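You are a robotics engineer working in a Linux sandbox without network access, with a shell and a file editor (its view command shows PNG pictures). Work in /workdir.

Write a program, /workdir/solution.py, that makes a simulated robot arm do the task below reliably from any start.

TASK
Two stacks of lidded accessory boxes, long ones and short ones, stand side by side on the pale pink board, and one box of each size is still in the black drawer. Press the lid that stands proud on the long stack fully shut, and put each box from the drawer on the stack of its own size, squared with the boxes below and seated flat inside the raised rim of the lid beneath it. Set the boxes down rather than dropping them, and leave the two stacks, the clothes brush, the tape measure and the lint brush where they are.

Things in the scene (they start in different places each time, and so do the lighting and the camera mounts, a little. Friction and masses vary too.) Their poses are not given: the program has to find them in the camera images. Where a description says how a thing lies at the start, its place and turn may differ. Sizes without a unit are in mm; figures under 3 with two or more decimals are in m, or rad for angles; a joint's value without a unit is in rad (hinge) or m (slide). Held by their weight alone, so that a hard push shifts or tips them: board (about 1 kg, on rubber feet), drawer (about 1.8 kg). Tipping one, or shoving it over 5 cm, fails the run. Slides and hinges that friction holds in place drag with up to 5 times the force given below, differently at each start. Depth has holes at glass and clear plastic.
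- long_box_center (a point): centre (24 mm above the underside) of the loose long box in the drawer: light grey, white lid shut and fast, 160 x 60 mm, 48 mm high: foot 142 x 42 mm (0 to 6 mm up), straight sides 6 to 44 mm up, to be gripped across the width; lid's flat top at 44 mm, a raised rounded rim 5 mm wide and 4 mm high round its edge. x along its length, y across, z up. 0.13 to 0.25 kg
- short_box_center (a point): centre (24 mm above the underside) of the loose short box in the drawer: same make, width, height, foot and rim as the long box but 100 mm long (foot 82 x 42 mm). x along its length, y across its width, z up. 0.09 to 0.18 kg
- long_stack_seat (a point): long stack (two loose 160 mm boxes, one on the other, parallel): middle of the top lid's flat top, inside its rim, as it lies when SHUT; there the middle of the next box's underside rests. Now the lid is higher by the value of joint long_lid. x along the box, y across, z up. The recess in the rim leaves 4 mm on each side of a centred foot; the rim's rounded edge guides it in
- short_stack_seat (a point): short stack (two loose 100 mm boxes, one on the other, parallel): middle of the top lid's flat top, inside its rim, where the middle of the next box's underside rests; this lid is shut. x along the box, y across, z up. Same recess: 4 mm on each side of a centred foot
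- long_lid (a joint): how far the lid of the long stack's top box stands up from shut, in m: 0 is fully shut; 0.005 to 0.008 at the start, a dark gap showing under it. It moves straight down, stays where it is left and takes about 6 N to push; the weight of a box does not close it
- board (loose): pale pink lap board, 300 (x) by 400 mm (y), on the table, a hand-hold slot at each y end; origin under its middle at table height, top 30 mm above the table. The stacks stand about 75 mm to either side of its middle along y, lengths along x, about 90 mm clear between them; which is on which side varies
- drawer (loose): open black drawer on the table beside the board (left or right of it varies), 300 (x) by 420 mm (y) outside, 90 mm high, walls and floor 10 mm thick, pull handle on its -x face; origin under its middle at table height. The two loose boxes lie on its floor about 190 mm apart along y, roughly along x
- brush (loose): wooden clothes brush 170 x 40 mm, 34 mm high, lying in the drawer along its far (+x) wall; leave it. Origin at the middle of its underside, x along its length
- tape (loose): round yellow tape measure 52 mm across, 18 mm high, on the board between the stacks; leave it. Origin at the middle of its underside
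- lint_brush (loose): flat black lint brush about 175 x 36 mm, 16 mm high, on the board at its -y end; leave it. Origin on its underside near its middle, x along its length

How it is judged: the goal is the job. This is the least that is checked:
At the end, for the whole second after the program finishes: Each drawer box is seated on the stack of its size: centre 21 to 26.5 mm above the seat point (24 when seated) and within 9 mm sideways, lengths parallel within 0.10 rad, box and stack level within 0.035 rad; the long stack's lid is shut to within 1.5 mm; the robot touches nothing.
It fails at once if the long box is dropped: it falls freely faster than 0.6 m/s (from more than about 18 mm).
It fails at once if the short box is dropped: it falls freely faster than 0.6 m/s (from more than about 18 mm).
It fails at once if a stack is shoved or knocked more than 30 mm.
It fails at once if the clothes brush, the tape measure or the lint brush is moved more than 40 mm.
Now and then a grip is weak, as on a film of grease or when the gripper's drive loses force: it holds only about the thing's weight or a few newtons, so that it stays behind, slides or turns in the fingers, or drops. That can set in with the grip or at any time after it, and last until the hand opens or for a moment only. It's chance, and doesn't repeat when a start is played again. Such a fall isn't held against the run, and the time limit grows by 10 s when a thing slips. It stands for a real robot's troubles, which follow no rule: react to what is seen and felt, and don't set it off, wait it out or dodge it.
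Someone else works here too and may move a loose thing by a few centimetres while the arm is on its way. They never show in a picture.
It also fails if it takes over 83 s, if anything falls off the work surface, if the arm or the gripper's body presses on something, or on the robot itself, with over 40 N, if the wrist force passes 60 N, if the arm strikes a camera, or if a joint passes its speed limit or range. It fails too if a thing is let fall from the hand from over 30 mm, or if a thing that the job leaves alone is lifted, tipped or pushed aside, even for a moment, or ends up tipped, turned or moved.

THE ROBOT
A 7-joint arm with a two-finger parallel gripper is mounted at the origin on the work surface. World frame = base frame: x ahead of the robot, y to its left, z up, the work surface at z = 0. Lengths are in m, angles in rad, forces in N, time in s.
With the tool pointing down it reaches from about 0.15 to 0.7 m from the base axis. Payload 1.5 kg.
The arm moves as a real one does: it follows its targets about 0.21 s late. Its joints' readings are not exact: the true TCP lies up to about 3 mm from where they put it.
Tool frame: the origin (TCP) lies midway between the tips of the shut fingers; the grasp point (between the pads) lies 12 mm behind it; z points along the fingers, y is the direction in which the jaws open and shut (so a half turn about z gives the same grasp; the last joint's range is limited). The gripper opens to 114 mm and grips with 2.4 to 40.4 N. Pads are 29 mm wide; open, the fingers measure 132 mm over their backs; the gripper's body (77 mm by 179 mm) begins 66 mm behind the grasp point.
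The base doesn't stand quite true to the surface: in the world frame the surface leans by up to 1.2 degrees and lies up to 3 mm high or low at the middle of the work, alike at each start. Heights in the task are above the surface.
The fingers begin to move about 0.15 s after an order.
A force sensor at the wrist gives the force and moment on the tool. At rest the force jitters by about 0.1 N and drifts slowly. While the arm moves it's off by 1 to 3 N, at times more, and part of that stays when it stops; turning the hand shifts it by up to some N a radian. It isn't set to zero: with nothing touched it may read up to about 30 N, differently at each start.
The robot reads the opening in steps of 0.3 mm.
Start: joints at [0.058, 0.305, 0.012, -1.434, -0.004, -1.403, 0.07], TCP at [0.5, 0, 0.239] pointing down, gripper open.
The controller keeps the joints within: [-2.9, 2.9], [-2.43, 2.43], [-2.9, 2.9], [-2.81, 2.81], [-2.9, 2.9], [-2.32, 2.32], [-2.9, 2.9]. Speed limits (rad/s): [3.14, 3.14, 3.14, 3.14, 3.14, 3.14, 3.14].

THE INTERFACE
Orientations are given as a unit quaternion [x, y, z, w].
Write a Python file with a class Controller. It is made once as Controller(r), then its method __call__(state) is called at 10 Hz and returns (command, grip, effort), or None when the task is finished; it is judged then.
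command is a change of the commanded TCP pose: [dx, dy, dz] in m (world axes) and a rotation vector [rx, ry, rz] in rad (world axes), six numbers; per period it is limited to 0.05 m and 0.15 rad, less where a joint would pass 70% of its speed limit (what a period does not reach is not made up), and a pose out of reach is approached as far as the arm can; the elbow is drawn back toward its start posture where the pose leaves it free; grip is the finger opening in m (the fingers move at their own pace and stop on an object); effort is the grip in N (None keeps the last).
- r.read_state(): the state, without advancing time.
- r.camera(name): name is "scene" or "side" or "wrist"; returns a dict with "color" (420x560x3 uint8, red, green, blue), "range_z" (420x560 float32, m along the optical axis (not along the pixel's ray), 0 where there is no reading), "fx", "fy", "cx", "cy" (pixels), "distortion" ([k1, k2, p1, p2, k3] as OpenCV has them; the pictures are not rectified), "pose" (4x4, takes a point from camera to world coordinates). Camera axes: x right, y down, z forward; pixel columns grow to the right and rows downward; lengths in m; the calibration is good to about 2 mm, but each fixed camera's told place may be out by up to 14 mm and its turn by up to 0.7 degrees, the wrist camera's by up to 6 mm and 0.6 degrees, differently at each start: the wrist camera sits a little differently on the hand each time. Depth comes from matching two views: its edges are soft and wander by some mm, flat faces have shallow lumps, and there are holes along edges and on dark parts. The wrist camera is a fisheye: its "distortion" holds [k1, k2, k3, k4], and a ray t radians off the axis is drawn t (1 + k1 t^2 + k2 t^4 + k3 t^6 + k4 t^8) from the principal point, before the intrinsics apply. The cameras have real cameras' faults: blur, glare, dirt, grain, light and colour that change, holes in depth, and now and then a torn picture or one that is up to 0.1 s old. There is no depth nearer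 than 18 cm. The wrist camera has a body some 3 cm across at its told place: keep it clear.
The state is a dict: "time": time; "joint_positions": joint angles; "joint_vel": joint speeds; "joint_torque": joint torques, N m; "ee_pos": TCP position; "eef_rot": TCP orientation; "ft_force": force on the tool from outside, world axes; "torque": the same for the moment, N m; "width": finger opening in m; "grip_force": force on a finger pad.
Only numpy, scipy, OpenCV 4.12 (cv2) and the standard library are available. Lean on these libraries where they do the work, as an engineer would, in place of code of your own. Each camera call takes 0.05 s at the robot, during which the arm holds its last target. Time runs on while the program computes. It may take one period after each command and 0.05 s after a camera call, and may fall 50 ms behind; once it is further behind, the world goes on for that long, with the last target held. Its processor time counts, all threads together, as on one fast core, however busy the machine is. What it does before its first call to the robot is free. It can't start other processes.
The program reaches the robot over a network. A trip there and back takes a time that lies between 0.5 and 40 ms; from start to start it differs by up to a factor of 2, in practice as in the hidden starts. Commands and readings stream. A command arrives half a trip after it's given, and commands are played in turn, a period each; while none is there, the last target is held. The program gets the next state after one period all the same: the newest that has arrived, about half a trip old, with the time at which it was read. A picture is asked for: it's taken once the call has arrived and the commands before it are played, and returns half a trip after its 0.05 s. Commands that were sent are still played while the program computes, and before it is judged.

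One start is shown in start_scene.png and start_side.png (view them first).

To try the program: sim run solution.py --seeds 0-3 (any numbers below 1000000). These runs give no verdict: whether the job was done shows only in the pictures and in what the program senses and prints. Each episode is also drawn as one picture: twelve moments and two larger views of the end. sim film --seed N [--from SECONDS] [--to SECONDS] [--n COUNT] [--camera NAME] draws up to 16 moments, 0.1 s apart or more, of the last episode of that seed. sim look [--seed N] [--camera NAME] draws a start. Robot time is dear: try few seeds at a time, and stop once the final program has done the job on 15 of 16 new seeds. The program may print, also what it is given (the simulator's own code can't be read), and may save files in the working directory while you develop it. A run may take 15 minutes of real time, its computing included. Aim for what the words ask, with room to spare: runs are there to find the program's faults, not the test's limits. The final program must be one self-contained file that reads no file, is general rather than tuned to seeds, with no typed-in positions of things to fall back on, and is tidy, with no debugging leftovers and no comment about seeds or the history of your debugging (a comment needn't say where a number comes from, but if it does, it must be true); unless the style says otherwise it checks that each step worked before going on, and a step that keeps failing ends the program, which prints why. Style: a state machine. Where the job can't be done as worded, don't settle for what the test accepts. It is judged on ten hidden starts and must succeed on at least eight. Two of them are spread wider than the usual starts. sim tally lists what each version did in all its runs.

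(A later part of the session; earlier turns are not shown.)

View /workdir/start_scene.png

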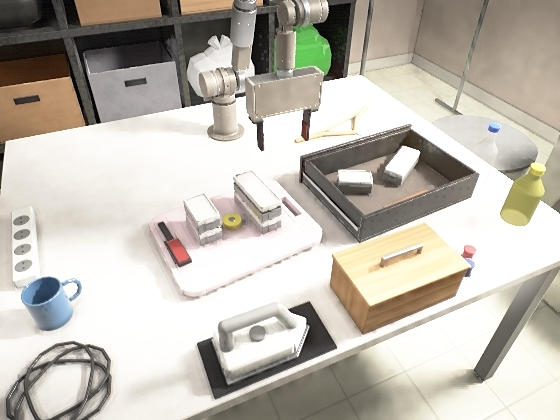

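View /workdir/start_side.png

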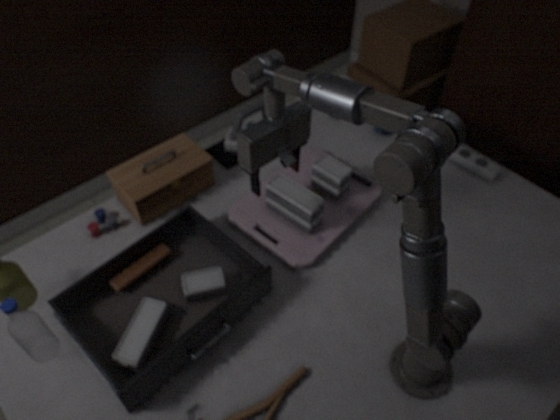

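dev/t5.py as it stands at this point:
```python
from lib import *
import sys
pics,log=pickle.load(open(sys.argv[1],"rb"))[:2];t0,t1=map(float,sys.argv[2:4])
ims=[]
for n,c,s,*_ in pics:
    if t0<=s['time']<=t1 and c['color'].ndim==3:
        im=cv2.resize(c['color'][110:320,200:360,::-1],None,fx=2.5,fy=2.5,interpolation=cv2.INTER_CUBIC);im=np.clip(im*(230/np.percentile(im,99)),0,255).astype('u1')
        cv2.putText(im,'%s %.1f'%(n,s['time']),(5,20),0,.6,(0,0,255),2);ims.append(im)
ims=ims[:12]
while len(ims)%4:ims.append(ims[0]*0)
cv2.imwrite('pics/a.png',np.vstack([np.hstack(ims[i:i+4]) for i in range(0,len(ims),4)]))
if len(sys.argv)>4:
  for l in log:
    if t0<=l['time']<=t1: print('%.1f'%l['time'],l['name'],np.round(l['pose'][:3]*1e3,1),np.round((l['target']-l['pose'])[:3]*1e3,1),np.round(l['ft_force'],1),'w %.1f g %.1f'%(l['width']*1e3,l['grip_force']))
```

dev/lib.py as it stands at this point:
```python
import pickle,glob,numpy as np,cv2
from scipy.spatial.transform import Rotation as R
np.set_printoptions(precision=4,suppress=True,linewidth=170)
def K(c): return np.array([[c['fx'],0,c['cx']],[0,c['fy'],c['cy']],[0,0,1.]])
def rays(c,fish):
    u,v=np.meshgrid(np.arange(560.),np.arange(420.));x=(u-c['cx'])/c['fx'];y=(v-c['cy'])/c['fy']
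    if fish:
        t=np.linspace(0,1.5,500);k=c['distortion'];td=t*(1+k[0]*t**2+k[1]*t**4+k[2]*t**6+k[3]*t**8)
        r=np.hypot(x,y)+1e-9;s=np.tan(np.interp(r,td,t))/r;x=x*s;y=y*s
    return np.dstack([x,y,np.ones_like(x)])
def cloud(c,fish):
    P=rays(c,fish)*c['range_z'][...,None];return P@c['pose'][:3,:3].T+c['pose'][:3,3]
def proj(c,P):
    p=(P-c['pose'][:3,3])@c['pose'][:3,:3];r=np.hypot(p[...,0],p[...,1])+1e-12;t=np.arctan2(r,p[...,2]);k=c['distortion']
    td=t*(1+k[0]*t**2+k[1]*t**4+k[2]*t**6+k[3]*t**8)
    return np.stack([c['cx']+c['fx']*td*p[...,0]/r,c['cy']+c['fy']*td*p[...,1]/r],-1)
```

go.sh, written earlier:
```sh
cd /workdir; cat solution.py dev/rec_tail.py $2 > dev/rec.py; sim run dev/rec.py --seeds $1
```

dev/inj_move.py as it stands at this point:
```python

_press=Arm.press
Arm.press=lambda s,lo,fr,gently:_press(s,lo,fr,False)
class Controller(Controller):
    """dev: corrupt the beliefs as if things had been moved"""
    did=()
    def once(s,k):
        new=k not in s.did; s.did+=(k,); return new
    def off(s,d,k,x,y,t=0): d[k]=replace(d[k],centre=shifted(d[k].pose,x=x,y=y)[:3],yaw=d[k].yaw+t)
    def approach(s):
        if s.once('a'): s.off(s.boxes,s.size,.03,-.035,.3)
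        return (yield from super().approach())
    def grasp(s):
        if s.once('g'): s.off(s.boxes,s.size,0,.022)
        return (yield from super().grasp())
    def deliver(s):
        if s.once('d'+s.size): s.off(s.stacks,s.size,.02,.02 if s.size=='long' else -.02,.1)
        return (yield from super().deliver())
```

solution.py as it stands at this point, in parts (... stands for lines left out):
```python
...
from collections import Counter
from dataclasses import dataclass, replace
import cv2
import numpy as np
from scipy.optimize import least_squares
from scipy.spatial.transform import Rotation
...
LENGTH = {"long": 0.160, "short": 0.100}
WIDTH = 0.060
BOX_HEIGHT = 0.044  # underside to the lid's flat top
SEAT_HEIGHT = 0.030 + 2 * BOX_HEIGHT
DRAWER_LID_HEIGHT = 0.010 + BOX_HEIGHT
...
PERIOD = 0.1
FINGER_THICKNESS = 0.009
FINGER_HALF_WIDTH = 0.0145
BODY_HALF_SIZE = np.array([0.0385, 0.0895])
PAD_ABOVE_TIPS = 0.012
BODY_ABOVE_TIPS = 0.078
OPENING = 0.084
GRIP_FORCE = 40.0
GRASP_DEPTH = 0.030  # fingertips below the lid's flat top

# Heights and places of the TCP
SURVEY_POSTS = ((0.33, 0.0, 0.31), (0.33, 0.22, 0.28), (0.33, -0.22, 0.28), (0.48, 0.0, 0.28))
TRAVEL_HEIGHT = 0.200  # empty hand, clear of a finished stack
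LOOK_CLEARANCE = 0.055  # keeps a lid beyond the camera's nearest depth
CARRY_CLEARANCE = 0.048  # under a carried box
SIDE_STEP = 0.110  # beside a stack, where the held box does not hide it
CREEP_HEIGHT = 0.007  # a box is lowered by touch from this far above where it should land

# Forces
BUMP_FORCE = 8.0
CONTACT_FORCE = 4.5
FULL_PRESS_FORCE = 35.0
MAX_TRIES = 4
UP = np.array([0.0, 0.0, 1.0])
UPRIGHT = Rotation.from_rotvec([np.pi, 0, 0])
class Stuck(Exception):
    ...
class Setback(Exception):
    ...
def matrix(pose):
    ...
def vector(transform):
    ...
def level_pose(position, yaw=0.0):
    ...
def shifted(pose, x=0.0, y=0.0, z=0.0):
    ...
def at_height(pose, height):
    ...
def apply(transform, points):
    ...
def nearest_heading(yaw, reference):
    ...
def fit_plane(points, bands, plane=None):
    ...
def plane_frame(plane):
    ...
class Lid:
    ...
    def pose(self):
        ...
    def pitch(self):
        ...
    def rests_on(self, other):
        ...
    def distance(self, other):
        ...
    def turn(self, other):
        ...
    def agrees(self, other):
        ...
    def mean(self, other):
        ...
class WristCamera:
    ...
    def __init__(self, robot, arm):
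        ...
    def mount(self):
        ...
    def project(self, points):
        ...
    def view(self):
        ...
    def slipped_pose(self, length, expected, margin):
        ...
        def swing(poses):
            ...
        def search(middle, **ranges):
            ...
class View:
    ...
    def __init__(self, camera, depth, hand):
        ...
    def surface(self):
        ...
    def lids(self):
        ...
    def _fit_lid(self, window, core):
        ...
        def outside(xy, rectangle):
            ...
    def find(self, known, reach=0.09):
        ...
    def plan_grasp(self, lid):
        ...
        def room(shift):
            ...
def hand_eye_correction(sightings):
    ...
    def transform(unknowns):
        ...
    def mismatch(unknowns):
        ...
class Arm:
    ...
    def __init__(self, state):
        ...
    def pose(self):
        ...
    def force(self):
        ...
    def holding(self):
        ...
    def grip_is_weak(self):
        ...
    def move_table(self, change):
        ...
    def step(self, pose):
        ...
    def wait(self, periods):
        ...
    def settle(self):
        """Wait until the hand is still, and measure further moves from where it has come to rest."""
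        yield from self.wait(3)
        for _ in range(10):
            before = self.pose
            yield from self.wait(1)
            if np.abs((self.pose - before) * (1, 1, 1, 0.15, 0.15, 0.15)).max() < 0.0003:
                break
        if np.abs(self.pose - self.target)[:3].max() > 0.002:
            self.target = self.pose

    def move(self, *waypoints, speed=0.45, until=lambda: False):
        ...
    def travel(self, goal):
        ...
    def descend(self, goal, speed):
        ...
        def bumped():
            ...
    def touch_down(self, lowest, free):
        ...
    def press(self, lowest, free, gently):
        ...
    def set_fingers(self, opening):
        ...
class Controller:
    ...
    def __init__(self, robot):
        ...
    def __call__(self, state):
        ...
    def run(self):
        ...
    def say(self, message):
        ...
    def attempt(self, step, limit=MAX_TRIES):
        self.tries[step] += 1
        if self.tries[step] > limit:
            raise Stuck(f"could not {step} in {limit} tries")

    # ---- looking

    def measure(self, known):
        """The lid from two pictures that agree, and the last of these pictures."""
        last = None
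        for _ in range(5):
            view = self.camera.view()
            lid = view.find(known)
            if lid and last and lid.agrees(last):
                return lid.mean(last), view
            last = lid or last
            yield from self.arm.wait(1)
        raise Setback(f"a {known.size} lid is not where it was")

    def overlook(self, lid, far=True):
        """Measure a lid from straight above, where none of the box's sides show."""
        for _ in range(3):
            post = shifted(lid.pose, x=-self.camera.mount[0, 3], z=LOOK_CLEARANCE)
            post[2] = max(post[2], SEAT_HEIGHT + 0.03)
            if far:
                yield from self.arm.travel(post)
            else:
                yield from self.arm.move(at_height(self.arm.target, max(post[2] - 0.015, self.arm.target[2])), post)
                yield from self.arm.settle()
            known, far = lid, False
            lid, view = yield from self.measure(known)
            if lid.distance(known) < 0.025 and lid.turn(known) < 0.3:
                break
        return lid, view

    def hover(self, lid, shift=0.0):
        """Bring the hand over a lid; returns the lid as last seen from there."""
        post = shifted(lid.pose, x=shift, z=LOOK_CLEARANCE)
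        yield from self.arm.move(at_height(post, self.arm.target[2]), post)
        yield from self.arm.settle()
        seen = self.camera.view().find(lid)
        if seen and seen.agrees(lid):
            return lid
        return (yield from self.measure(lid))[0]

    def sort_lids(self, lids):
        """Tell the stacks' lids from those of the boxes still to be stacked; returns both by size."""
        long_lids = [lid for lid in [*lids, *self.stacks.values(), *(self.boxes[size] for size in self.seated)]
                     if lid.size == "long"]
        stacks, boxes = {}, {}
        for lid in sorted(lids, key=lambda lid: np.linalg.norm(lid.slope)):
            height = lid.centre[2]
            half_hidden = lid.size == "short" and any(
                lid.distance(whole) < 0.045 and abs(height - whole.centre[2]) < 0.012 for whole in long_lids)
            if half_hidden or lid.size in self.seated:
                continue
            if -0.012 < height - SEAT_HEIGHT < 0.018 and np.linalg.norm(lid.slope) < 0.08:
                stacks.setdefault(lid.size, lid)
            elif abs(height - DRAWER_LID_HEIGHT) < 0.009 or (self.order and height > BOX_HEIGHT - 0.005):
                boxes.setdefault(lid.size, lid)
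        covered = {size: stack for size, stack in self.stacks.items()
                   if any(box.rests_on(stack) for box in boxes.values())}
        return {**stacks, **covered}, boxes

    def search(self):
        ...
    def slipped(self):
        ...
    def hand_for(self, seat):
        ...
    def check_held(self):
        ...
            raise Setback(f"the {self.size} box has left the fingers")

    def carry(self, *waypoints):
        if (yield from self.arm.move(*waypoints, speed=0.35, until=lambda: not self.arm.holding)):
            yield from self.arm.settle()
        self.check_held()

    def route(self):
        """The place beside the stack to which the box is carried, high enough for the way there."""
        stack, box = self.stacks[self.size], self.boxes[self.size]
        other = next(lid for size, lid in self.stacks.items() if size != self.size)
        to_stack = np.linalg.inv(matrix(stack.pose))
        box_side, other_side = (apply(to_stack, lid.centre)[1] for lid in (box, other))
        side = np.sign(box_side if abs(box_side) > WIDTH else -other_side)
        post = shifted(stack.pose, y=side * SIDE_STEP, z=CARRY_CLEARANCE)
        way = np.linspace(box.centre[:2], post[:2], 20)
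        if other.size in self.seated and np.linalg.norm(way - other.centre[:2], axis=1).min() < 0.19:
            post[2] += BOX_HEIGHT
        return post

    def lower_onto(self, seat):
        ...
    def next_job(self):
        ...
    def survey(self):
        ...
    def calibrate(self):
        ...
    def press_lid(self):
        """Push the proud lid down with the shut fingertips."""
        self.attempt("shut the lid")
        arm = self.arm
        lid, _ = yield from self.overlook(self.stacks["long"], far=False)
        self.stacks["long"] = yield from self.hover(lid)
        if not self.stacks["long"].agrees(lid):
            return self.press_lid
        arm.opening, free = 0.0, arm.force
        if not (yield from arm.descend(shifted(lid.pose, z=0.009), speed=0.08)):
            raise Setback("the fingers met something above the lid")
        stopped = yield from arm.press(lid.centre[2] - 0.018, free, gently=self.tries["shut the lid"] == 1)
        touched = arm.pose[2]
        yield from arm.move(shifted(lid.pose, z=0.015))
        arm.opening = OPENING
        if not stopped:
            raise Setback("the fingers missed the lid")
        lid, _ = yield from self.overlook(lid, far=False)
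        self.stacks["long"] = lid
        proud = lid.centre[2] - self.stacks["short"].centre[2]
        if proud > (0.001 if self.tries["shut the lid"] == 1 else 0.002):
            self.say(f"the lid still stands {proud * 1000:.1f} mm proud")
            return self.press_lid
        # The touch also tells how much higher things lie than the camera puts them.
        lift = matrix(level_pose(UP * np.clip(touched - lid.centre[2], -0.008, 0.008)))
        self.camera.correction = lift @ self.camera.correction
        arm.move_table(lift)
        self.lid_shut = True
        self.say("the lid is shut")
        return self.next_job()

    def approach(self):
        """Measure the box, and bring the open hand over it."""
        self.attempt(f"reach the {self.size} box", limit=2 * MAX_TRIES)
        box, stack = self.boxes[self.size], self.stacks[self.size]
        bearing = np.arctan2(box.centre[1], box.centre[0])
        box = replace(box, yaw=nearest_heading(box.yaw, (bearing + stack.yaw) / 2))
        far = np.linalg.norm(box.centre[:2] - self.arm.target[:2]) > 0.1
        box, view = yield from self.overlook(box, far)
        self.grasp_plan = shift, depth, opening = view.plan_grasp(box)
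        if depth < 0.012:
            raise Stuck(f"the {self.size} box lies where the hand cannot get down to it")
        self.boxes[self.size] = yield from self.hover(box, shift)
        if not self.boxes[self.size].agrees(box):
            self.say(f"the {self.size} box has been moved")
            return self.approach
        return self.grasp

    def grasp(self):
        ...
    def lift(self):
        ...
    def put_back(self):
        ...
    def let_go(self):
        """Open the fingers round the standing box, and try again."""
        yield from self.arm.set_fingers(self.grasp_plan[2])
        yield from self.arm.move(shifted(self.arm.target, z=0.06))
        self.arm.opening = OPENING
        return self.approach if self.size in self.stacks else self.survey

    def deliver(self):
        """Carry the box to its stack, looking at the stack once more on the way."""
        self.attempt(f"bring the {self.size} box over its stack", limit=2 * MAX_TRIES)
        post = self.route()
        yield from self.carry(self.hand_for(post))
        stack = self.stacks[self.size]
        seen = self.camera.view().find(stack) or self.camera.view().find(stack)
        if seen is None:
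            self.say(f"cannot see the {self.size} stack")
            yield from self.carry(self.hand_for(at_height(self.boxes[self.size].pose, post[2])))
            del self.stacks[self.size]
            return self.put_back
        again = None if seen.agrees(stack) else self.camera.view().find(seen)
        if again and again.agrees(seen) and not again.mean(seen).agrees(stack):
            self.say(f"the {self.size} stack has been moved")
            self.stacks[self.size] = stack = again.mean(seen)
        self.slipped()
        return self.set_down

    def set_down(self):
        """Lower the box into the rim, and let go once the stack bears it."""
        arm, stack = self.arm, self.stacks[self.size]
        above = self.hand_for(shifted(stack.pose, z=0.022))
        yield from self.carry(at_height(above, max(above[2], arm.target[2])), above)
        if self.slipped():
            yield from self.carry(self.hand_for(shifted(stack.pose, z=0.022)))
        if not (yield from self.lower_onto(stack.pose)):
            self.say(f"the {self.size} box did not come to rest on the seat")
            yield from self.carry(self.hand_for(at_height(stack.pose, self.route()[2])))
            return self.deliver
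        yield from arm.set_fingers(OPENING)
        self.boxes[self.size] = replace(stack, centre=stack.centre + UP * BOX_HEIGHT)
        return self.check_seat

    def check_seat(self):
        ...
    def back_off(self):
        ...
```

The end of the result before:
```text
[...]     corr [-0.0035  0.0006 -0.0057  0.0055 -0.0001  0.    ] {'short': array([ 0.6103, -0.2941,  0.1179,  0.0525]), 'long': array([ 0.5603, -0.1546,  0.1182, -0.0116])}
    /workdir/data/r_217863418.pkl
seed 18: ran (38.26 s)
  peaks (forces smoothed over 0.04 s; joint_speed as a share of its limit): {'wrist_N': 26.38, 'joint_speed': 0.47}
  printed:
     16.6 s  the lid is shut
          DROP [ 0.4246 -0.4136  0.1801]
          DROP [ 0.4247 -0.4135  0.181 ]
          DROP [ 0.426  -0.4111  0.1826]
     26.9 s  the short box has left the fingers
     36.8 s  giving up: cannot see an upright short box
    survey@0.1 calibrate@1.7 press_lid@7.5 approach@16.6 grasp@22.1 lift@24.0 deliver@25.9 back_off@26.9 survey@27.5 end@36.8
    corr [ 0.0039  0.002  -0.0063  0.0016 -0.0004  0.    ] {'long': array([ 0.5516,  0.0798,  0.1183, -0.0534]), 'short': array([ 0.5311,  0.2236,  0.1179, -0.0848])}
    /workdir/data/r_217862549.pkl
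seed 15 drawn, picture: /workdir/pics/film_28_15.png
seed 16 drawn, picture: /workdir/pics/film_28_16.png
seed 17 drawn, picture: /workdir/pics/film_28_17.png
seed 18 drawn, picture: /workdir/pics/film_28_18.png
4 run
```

```bash
cd /workdir; python3 dev/t5.py data/r_217637179.pkl 25 27.5 1; cat > dev/t9.py <<'E'
from lib import *
import sys
ims=[]
for a in sys.argv[1:]:
    f,t=a.split('@');pics=pickle.load(open(f'data/r_{f}.pkl','rb'))[0]
    n,c,s,table,*_=min((p for p in pics if p[1]['range_z'] is not None),key=lambda p:abs(p[2]['time']-float(t)))
    c['range_z']=c['range_z'].astype('f4');c['pose']=np.linalg.inv(table)@c['pose'];P=cloud(c,1)
    hv=cv2.applyColorMap(np.clip((P[...,2]+.01)/.19*255,0,255).astype('u1'),cv2.COLORMAP_TURBO);hv[c['range_z']==0]=0
    im=cv2.imdecode(c['color'],1)[...,::-1];im=np.clip(im*(230/np.percentile(im,99)),0,255).astype('u1')
    ims.append(cv2.resize(np.hstack([im[30:290,80:480],hv[30:290,80:480]]),None,fx=1.7,fy=1.7))
cv2.imwrite('pics/a.png',np.vstack(ims))
E
python3 dev/t9.py 217727102@38.5 217863418@34 217862549@34
```

View /workdir/pics/a.png

```text
Traceback (most recent call last):
  File "/workdir/dev/t5.py", line 11, in <module>
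    cv2.imwrite('pics/a.png',np.vstack([np.hstack(ims[i:i+4]) for i in range(0,len(ims),4)]))
                             ~~~~~~~~~^^^^^^^^^^^^^^^^^^^^^^^^^^^^^^^^^^^^^^^^^^^^^^^^^^^^^^
ValueError: need at least one array to concatenate
```

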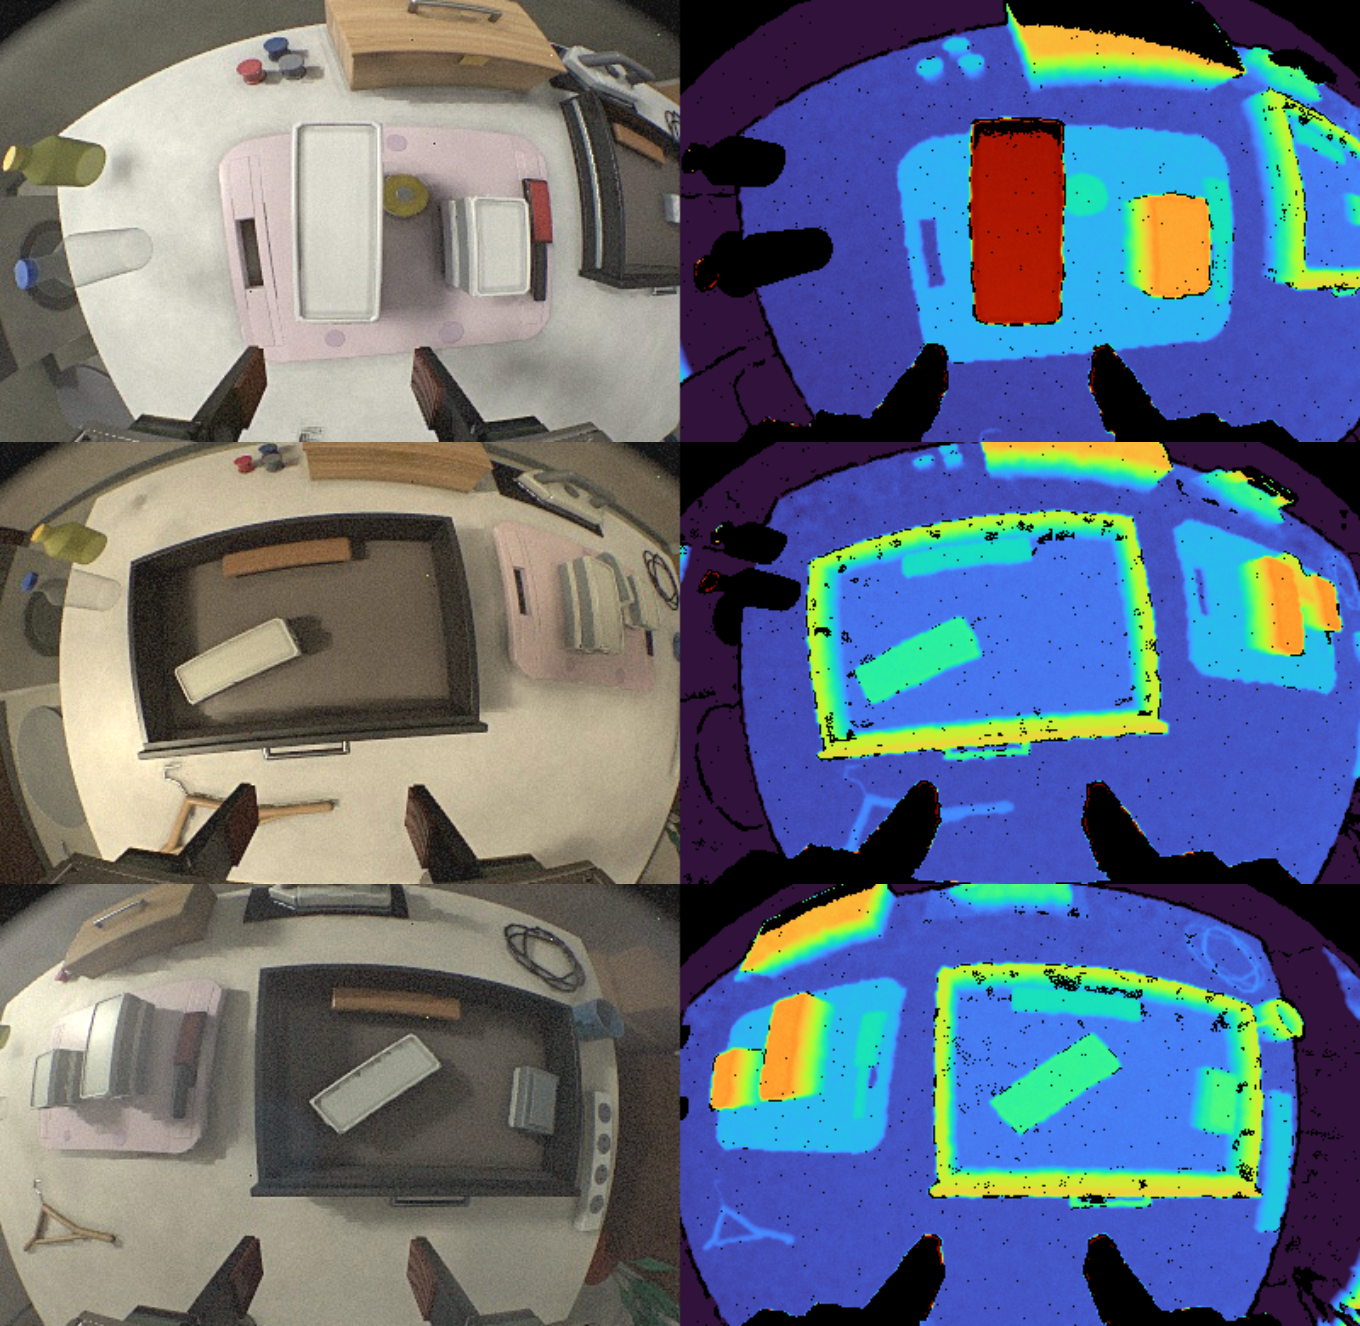

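```bash
cd /workdir; python3 dev/t5.py data/r_217637179.pkl 25 29.3 1
```

```text
25.0 approach [452.7 -85.6 110.4] [-0.3  0.  -0.5] [ 9.   7.2 -3.9] w 83.9 g 0.0
25.1 grasp [452.6 -85.5 110.2] [-0.1  0.3 -1.6] [ 8.9  7.  -3.8] w 83.9 g 0.0
25.3 grasp [452.4 -85.5 109.8] [ 0.3  1.3 -5.1] [ 9.1  7.2 -3.9] w 83.9 g 0.0
25.4 grasp [452.5 -85.6 109.4] [  0.7   2.9 -10.7] [ 8.9  6.9 -4. ] w 83.9 g 0.0
25.5 grasp [452.7 -85.4 108.2] [  1.    4.5 -17. ] [ 8.7  7.2 -4.1] w 83.9 g 0.0
25.6 grasp [453.  -84.5 104.7] [  1.3   5.8 -22.2] [ 9.   7.1 -4.1] w 83.9 g 0.0
25.7 grasp [453.3 -83.4  99.2] [  1.7   7.  -26.1] [ 8.9  7.4 -3.5] w 83.9 g 0.0
25.8 grasp [453.6 -82.3  92.1] [  2.    8.4 -28.6] [ 8.7  7.3 -3.5] w 83.9 g 0.0
25.9 grasp [454.1 -80.6  83.8] [  2.2   9.  -29.8] [ 9.1  7.4 -4. ] w 83.9 g 0.0
26.0 grasp [454.8 -78.2  74.8] [  2.1   8.8 -29.6] [ 8.5  7.2 -4. ] w 83.9 g 0.0
26.1 grasp [455.5 -75.6  65.5] [  2.    8.1 -28.1] [ 8.8  6.9 -3.5] w 83.9 g 0.0
26.2 grasp [456.2 -73.   56.2] [  1.7   7.1 -25.1] [ 9.5  9.1 -0.9] w 83.9 g 2.5
26.3 grasp [456.  -71.1  47.6] [  2.2   6.2 -20.7] [ 9.2  6.6 -4.6] w 83.9 g 0.0
26.4 grasp [456.7 -68.6  39.8] [  1.6   4.2 -14.8] [ 8.7  7.7 -3.5] w 83.9 g 0.1
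26.5 grasp [457.2 -67.3  33.6] [ 1.1  2.9 -8.6] [ 8.4  6.3 -3.8] w 83.9 g 0.2
26.6 grasp [457.7 -66.   29.2] [ 0.6  1.6 -4.2] [ 9.2  7.3 -3.3] w 83.9 g 0.2
26.7 grasp [458.  -65.2  26.9] [ 0.4  0.8 -1.9] [ 8.9  6.6 -3.8] w 83.9 g 0.2
26.8 grasp [458.1 -64.9  25.9] [ 0.3  0.5 -0.9] [ 8.5  6.3 -4.1] w 82.6 g 0.0
26.9 grasp [458.1 -64.5  25.5] [ 0.2  0.1 -0.5] [ 8.6  6.4 -3.8] w 73.7 g 0.0
27.0 grasp [458.2 -64.2  25.3] [ 0.1 -0.2 -0.3] [ 8.5  6.6 -3.9] w 62.5 g 0.0
27.1 grasp [458.3 -64.   25.2] [ 0.  -0.4 -0.2] [ 8.8  6.7 -3.6] w 59.9 g 40.0
27.2 lift [458.3 -63.9  25.2] [ 0.  -0.5  0.7] [ 8.6  6.7 -3.1] w 59.9 g 40.0
27.3 lift [458.3 -63.9  25.2] [ 0.  -0.5  2.8] [ 8.6  7.  -2.7] w 59.9 g 40.0
27.4 lift [458.3 -63.9  25.2] [ 0.  -0.5  5.2] [ 8.6  7.  -2.3] w 59.9 g 40.0
27.5 lift [458.3 -63.9  25.2] [ 0.  -0.5  7.2] [ 8.7  7.2 -2.2] w 59.9 g 40.0
27.6 lift [458.3 -63.9  25.3] [ 0.1 -0.5  7.7] [10.   7.  -5.9] w 59.9 g 40.0
27.7 lift [455.7 -63.7  26.7] [ 2.7 -0.7 10.4] [ 8.9  7.  -5.6] w 59.9 g 40.0
27.8 lift [455.  -63.8  28.7] [ 3.3 -0.6 19.5] [ 8.2  7.1 -5.9] w 59.9 g 40.0
27.9 lift [456.4 -64.2  32. ] [ 1.9 -0.2 32.7] [ 8.6  7.6 -6.4] w 59.9 g 40.0
28.0 lift [457.8 -64.5  38.1] [ 0.6  0.1 46.4] [ 9.1  7.2 -6.5] w 59.9 g 40.0
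28.1 lift [457.9 -64.6  48.7] [ 0.4  0.2 57.6] [ 9.   6.6 -5.9] w 59.9 g 40.0
28.2 lift [458.4 -64.6  63.7] [-0.1  0.2 64.3] [ 8.8  7.9 -6.6] w 59.9 g 40.0
28.3 lift [458.7 -64.6  81.9] [-0.4  0.2 66.1] [ 8.8  7.8 -5.8] w 59.9 g 40.0
28.4 lift [458.9 -64.7 102.1] [-0.6  0.3 62.3] [ 8.2  6.8 -6.1] w 59.9 g 40.0
28.5 lift [459.1 -64.7 122.8] [-0.8  0.3 52.9] [ 9.3  6.8 -5.4] w 59.9 g 40.0
28.6 lift [459.1 -64.6 142.1] [-0.8  0.2 37.9] [ 8.9  6.9 -5.8] w 59.9 g 40.0
28.7 lift [459.1 -64.3 158.3] [-0.8 -0.1 21.6] [ 8.9  7.2 -5.1] w 59.9 g 40.0
28.8 lift [459.  -63.9 169.8] [-0.7 -0.5 10.2] [ 8.8  7.3 -4.8] w 59.9 g 40.0
28.9 lift [458.6 -64.3 175.8] [-0.3 -0.1  4.2] [ 8.9  7.  -5.1] w 59.9 g 40.0
29.0 lift [458.3 -64.4 178.2] [ 0.1 -0.   1.8] [ 8.8  6.9 -5.8] w 59.9 g 40.0
29.1 deliver [458.2 -64.6 179.1] [0.8 4.  0.9] [ 8.9  7.2 -5.7] w 59.9 g 40.0
```

```bash
cd /workdir; python3 - <<'E'
s=open('solution.py').read()
def rep(a,b):
    global s
    assert s.count(a)==1,a
    s=s.replace(a,b)
def between(a,b,new):
    global s
    i=s.index(a);j=s.index(b,i);s=s[:i]+new+s[j:]
rep("LOOK_CLEARANCE = 0.055","LOOK_CLEARANCE = 0.066")
rep("CARRY_CLEARANCE = 0.048","CARRY_CLEARANCE = 0.050")
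rep('''        if np.abs(self.pose - self.target)[:3].max() > 0.002:
            self.target = self.pose
''','''        # A large error is motion the controller left out; a small one is partly the last of the lag.
        error = self.pose - self.target
        self.target = self.target + error * (1.0 if np.abs(error[:3]).max() > 0.0025 else 0.3)
''')
between('    def measure(','    def overlook(','''    def sight(self, known):
        """The lid from two pictures that agree, and the last of these pictures; None if there are no two."""
        last = None
        for _ in range(5):
            view = self.camera.view()
            lid = view.find(known)
            if lid and last and lid.agrees(last):
                return lid.mean(last), view
            last = lid or last
            yield from self.arm.wait(1)
        return None

    def measure(self, known):
        sighting = yield from self.sight(known)
        if sighting is None:
            raise Setback(f"a {known.size} lid is not where it was")
        return sighting

    def recheck(self, known):
        """The known lid if a picture confirms it, else the lid as it lies now, or None."""
        seen = self.camera.view().find(known)
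        if seen is None or not seen.agrees(known):
            sighting = yield from self.sight(known)
            seen = sighting and sighting[0]
        return known if seen and seen.agrees(known) else seen

''')
between('        seen = self.camera.view().find(lid)\n','    def sort_lids(','''        seen = yield from self.recheck(lid)
        if seen is None:
            raise Setback(f"a {lid.size} lid is not where it was")
        return seen

''')
between('    def deliver(','    def set_down(','''    def deliver(self):
        """Carry the box to beside its stack, and see that the stack is still where it was."""
        self.attempt(f"bring the {self.size} box to its stack", limit=2 * MAX_TRIES)
        stack = self.stacks[self.size]
        for side_step in (SIDE_STEP, 1.5 * SIDE_STEP):
            yield from self.carry(self.hand_for(self.route(side_step)))
            if seen := (yield from self.recheck(stack)):
                break
        else:
            self.say(f"cannot see the {self.size} stack")
            yield from self.carry(self.hand_for(at_height(self.boxes[self.size].pose, self.route()[2])))
            del self.stacks[self.size]
            return self.put_back
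        if seen is not stack:
            self.say(f"the {self.size} stack has been moved")
            self.stacks[self.size] = seen
            yield from self.carry(self.hand_for(self.route()))
            if sighting := (yield from self.sight(seen)):
                self.stacks[self.size] = sighting[0]
        self.slipped()
        return self.set_down

''')
rep("    def route(self):","    def route(self, side_step=SIDE_STEP):")
rep("y=side * SIDE_STEP","y=side * side_step")
rep('''        if not self.stacks["long"].agrees(lid):''','''        if self.stacks["long"] is not lid:''')
rep('''        if not self.boxes[self.size].agrees(box):''','''        if self.boxes[self.size] is not box:''')
rep('''"""Bring the hand over a lid; returns the lid as last seen from there."""''','''"""Bring the hand over a lid; returns that same lid, or a new one if it has been moved meanwhile."""''')
open('solution.py','w').write(s)
s=open('dev/inj_move.py').read()
rep("        if s.once('g'): s.off(s.boxes,s.size,0,.022)\n","        if s.once('g'):\n            s.off(s.boxes,s.size,0,.026); yield from s.arm.move(shifted(s.boxes[s.size].pose,z=LOOK_CLEARANCE)); yield from s.arm.settle()\n")
s=s.replace("_press=Arm.press\nArm.press=lambda s,lo,fr,gently:_press(s,lo,fr,False)\n","")
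open('dev/inj_move.py','w').write(s)
E
cat > dev/t10.py <<'E'
from lib import *
import sys;sys.path.insert(0,'/workdir')
from solution import *
import types
for f in sorted(glob.glob('data/r_*')):
    pics,log=pickle.load(open(f,'rb'))[:2];cam=None;L=[]
    for n,c,s,table,mount,told in pics:
        if n!='press_lid':continue
        if cam is None:
            cam=types.SimpleNamespace(rays=rays(c,1).astype('f4'));cam.usable=abs(cam.rays).max(2)<2.5
        cam.mount=mount
        v=View(cam,c['range_z'].astype('f4'),np.linalg.inv(table)@c['pose']@np.linalg.inv(told))
        L+=[l for l in v.lids() if l.size=='long' and l.centre[2]>.1]
    F=np.array([l['ft_force'] for l in log if l['name']=='press_lid']);k=F[:,2].argmax();F=F-F[k-25]
    a,b=L[0].mean(L[1]),L[-1].mean(L[-2]);print(f,np.round((b.centre-a.centre)*1e3,1),'%.3f'%a.turn(b),np.round(F[k],1),np.round(F[k-8,2],1))
E
python3 dev/t10.py; bash dev/go.sh 19-20 dev/inj_move.py
```

```text
data/r_216039611.pkl [-0.3 -0.1 -7.3] 0.005 [-5.3 -0.  26.3] 8.1
data/r_216039730.pkl [-0.6  0.3 -6.2] 0.001 [-3.2  2.5 21.8] 9.3
data/r_216112047.pkl [-0.2  0.1 -7.8] 0.003 [-3.3  2.5 21.3] 9.1
data/r_216354366.pkl [ 0.4  0.1 -6.5] 0.004 [-3.4  3.8 23.3] 11.5
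data/r_216356570.pkl [ 0.3  0.1 -6.8] 0.005 [-5.6 -2.5 25.9] 11.5
data/r_216357451.pkl [-0.4  0.  -6.7] 0.008 [-3.4  3.6 23. ] 10.5
data/r_216387587.pkl [-0.9  0.1 -7.7] 0.004 [-4.9 -2.2 23.6] 11.9
data/r_216528547.pkl [-0.  -0.1 -7.9] 0.001 [-5.1 -0.4 24.1] 11.6
data/r_216531182.pkl [ 0.4 -0.5 -6.6] 0.002 [-5.2 -0.9 24.2] 11.8
data/r_216532563.pkl [-0.5 -0.3 -6. ] 0.003 [-3.2  2.8 18.3] 6.2
data/r_216535628.pkl [-0.7  0.1 -5.6] 0.003 [-3.4  3.3 23.5] 12.2
data/r_216693848.pkl [-1.4  0.4 -6.8] 0.002 [-3.2  4.4 24. ] 11.4
data/r_216696542.pkl [-0.1 -0.2 -7.8] 0.001 [-3.9 -0.8 20.3] 6.3
data/r_216701380.pkl [-0.2 -0.  -5.2] 0.000 [-4.1 -3.  23.5] 11.7
data/r_217190428.pkl [-0.8  0.  -8.1] 0.002 [-5.1 -1.2 24.2] 12.1
data/r_217637179.pkl [-0.4 -0.1 -5.2] 0.002 [-7.7 -4.9 23.4] 20.9
data/r_217727102.pkl [ 0.9  0.9 -8. ] 0.001 [-5.1 -1.8 15.9] 11.0
data/r_217862549.pkl [ 0.8 -0.3 -5.5] 0.006 [-5.5  0.5 25.7] 11.7
data/r_217863418.pkl [ 0.1 -0.1 -7.4] 0.001 [-3.5  2.5 18.9] 5.7
data/r_217923553.pkl [ 0.  -0.1 -7.4] 0.004 [-3.2  3.2 22.7] 11.4
data/r_217930793.pkl [ 1.  -0.1 -6.2] 0.001 [-5.9 -1.5 26.6] 11.9
seed 19: ran (40.82 s)
  peaks (forces smoothed over 0.04 s; joint_speed as a share of its limit): {'wrist_N': 23.23, 'joint_speed': 0.46}
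  printed:
     17.2 s  the lid is shut
          moved short [ 0.5974 -0.0841  0.0542] [-0.0266  0.0352  0.0012]
          moved short [ 0.5974 -0.0841  0.0542] [-0.0263  0.0352  0.0011]
     26.3 s  no good grip on the short box
          not found short [ 0.5737 -0.0236  0.0554]
          not found short [ 0.5737 -0.0236  0.0554]
          not found short [ 0.5737 -0.0236  0.0554]
          not found short [ 0.5737 -0.0236  0.0554]
          not found short [ 0.5737 -0.0236  0.0554]
     30.1 s  a short lid is not where it was
     39.4 s  giving up: cannot see an upright short box
    survey@0.1 calibrate@1.7 press_lid@8.2 approach@17.2 grasp@23.3 let_go@26.3 approach@27.6 back_off@30.1 survey@30.7 end@39.4
    corr [ 0.0014 -0.0022 -0.0007  0.0008  0.0061  0.    ] {'short': array([0.5212, 0.3909, 0.1188, 0.041 ]), 'long': array([0.524 , 0.2401, 0.1191, 0.0423])}
    /workdir/data/r_218124209.pkl
seed 20: ran (63.85 s)
  peaks (forces smoothed over 0.04 s; joint_speed as a share of its limit): {'wrist_N': 26.21, 'joint_speed': 0.48}
  printed:
     16.6 s  the lid is shut
          moved long [ 0.4635 -0.2028  0.0542] [-0.0108  0.0421  0.0008]
          moved long [ 0.4635 -0.2028  0.0542] [-0.0115  0.0424  0.0008]
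     26.3 s  the fingers met something on the way down
          not found long [0.553  0.3345 0.118 ]
          moved long [0.553  0.3345 0.118 ] [-0.0181 -0.0195  0.0001]
          moved long [0.553  0.3345 0.118 ] [-0.0175 -0.0194  0.0001]
     35.9 s  the long stack has been moved
          touch early 0.2 F 12.4 [-0.2 -0.1]
     43.1 s  long box: -0.3 mm along, 0.3 mm across, -0.1 mm up, turned 0.002, tilted 0.003
          moved short [0.5166 0.1426 0.1187] [-0.0193  0.0192 -0.0001]
          moved short [0.5166 0.1426 0.1187] [-0.0189  0.0193 -0.0001]
          moved short [0.5166 0.1426 0.1187] [-0.0192  0.0185 -0.0001]
     55.3 s  the short stack has been moved
          touch early 0.2 F 12.8 [-0.1  0.1]
     62.5 s  short box: -0.2 mm along, 0.6 mm across, 0.2 mm up, turned 0.008, tilted 0.001
     62.5 s  done: the lid is shut and both boxes are seated
    survey@0.1 calibrate@1.7 press_lid@7.5 approach@16.6 grasp@23.3 approach@26.3 grasp@29.4 lift@31.6 deliver@33.5 set_down@37.1 check_seat@41.3 approach@43.1 grasp@48.6 lift@50.8 deliver@52.6 set_down@56.5 check_seat@60.6 end@62.5
    corr [ 0.0002  0.0007 -0.0028 -0.0024 -0.0065 -0.    ] {'short': array([ 0.4964,  0.1617,  0.1186, -0.0083]), 'long': array([ 0.5312,  0.3148,  0.1182, -0.0883])}
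    /workdir/data/r_218224222.pkl
seed 19 drawn, picture: /workdir/pics/film_30_19.png
seed 20 drawn, picture: /workdir/pics/film_30_20.png
2 run
```

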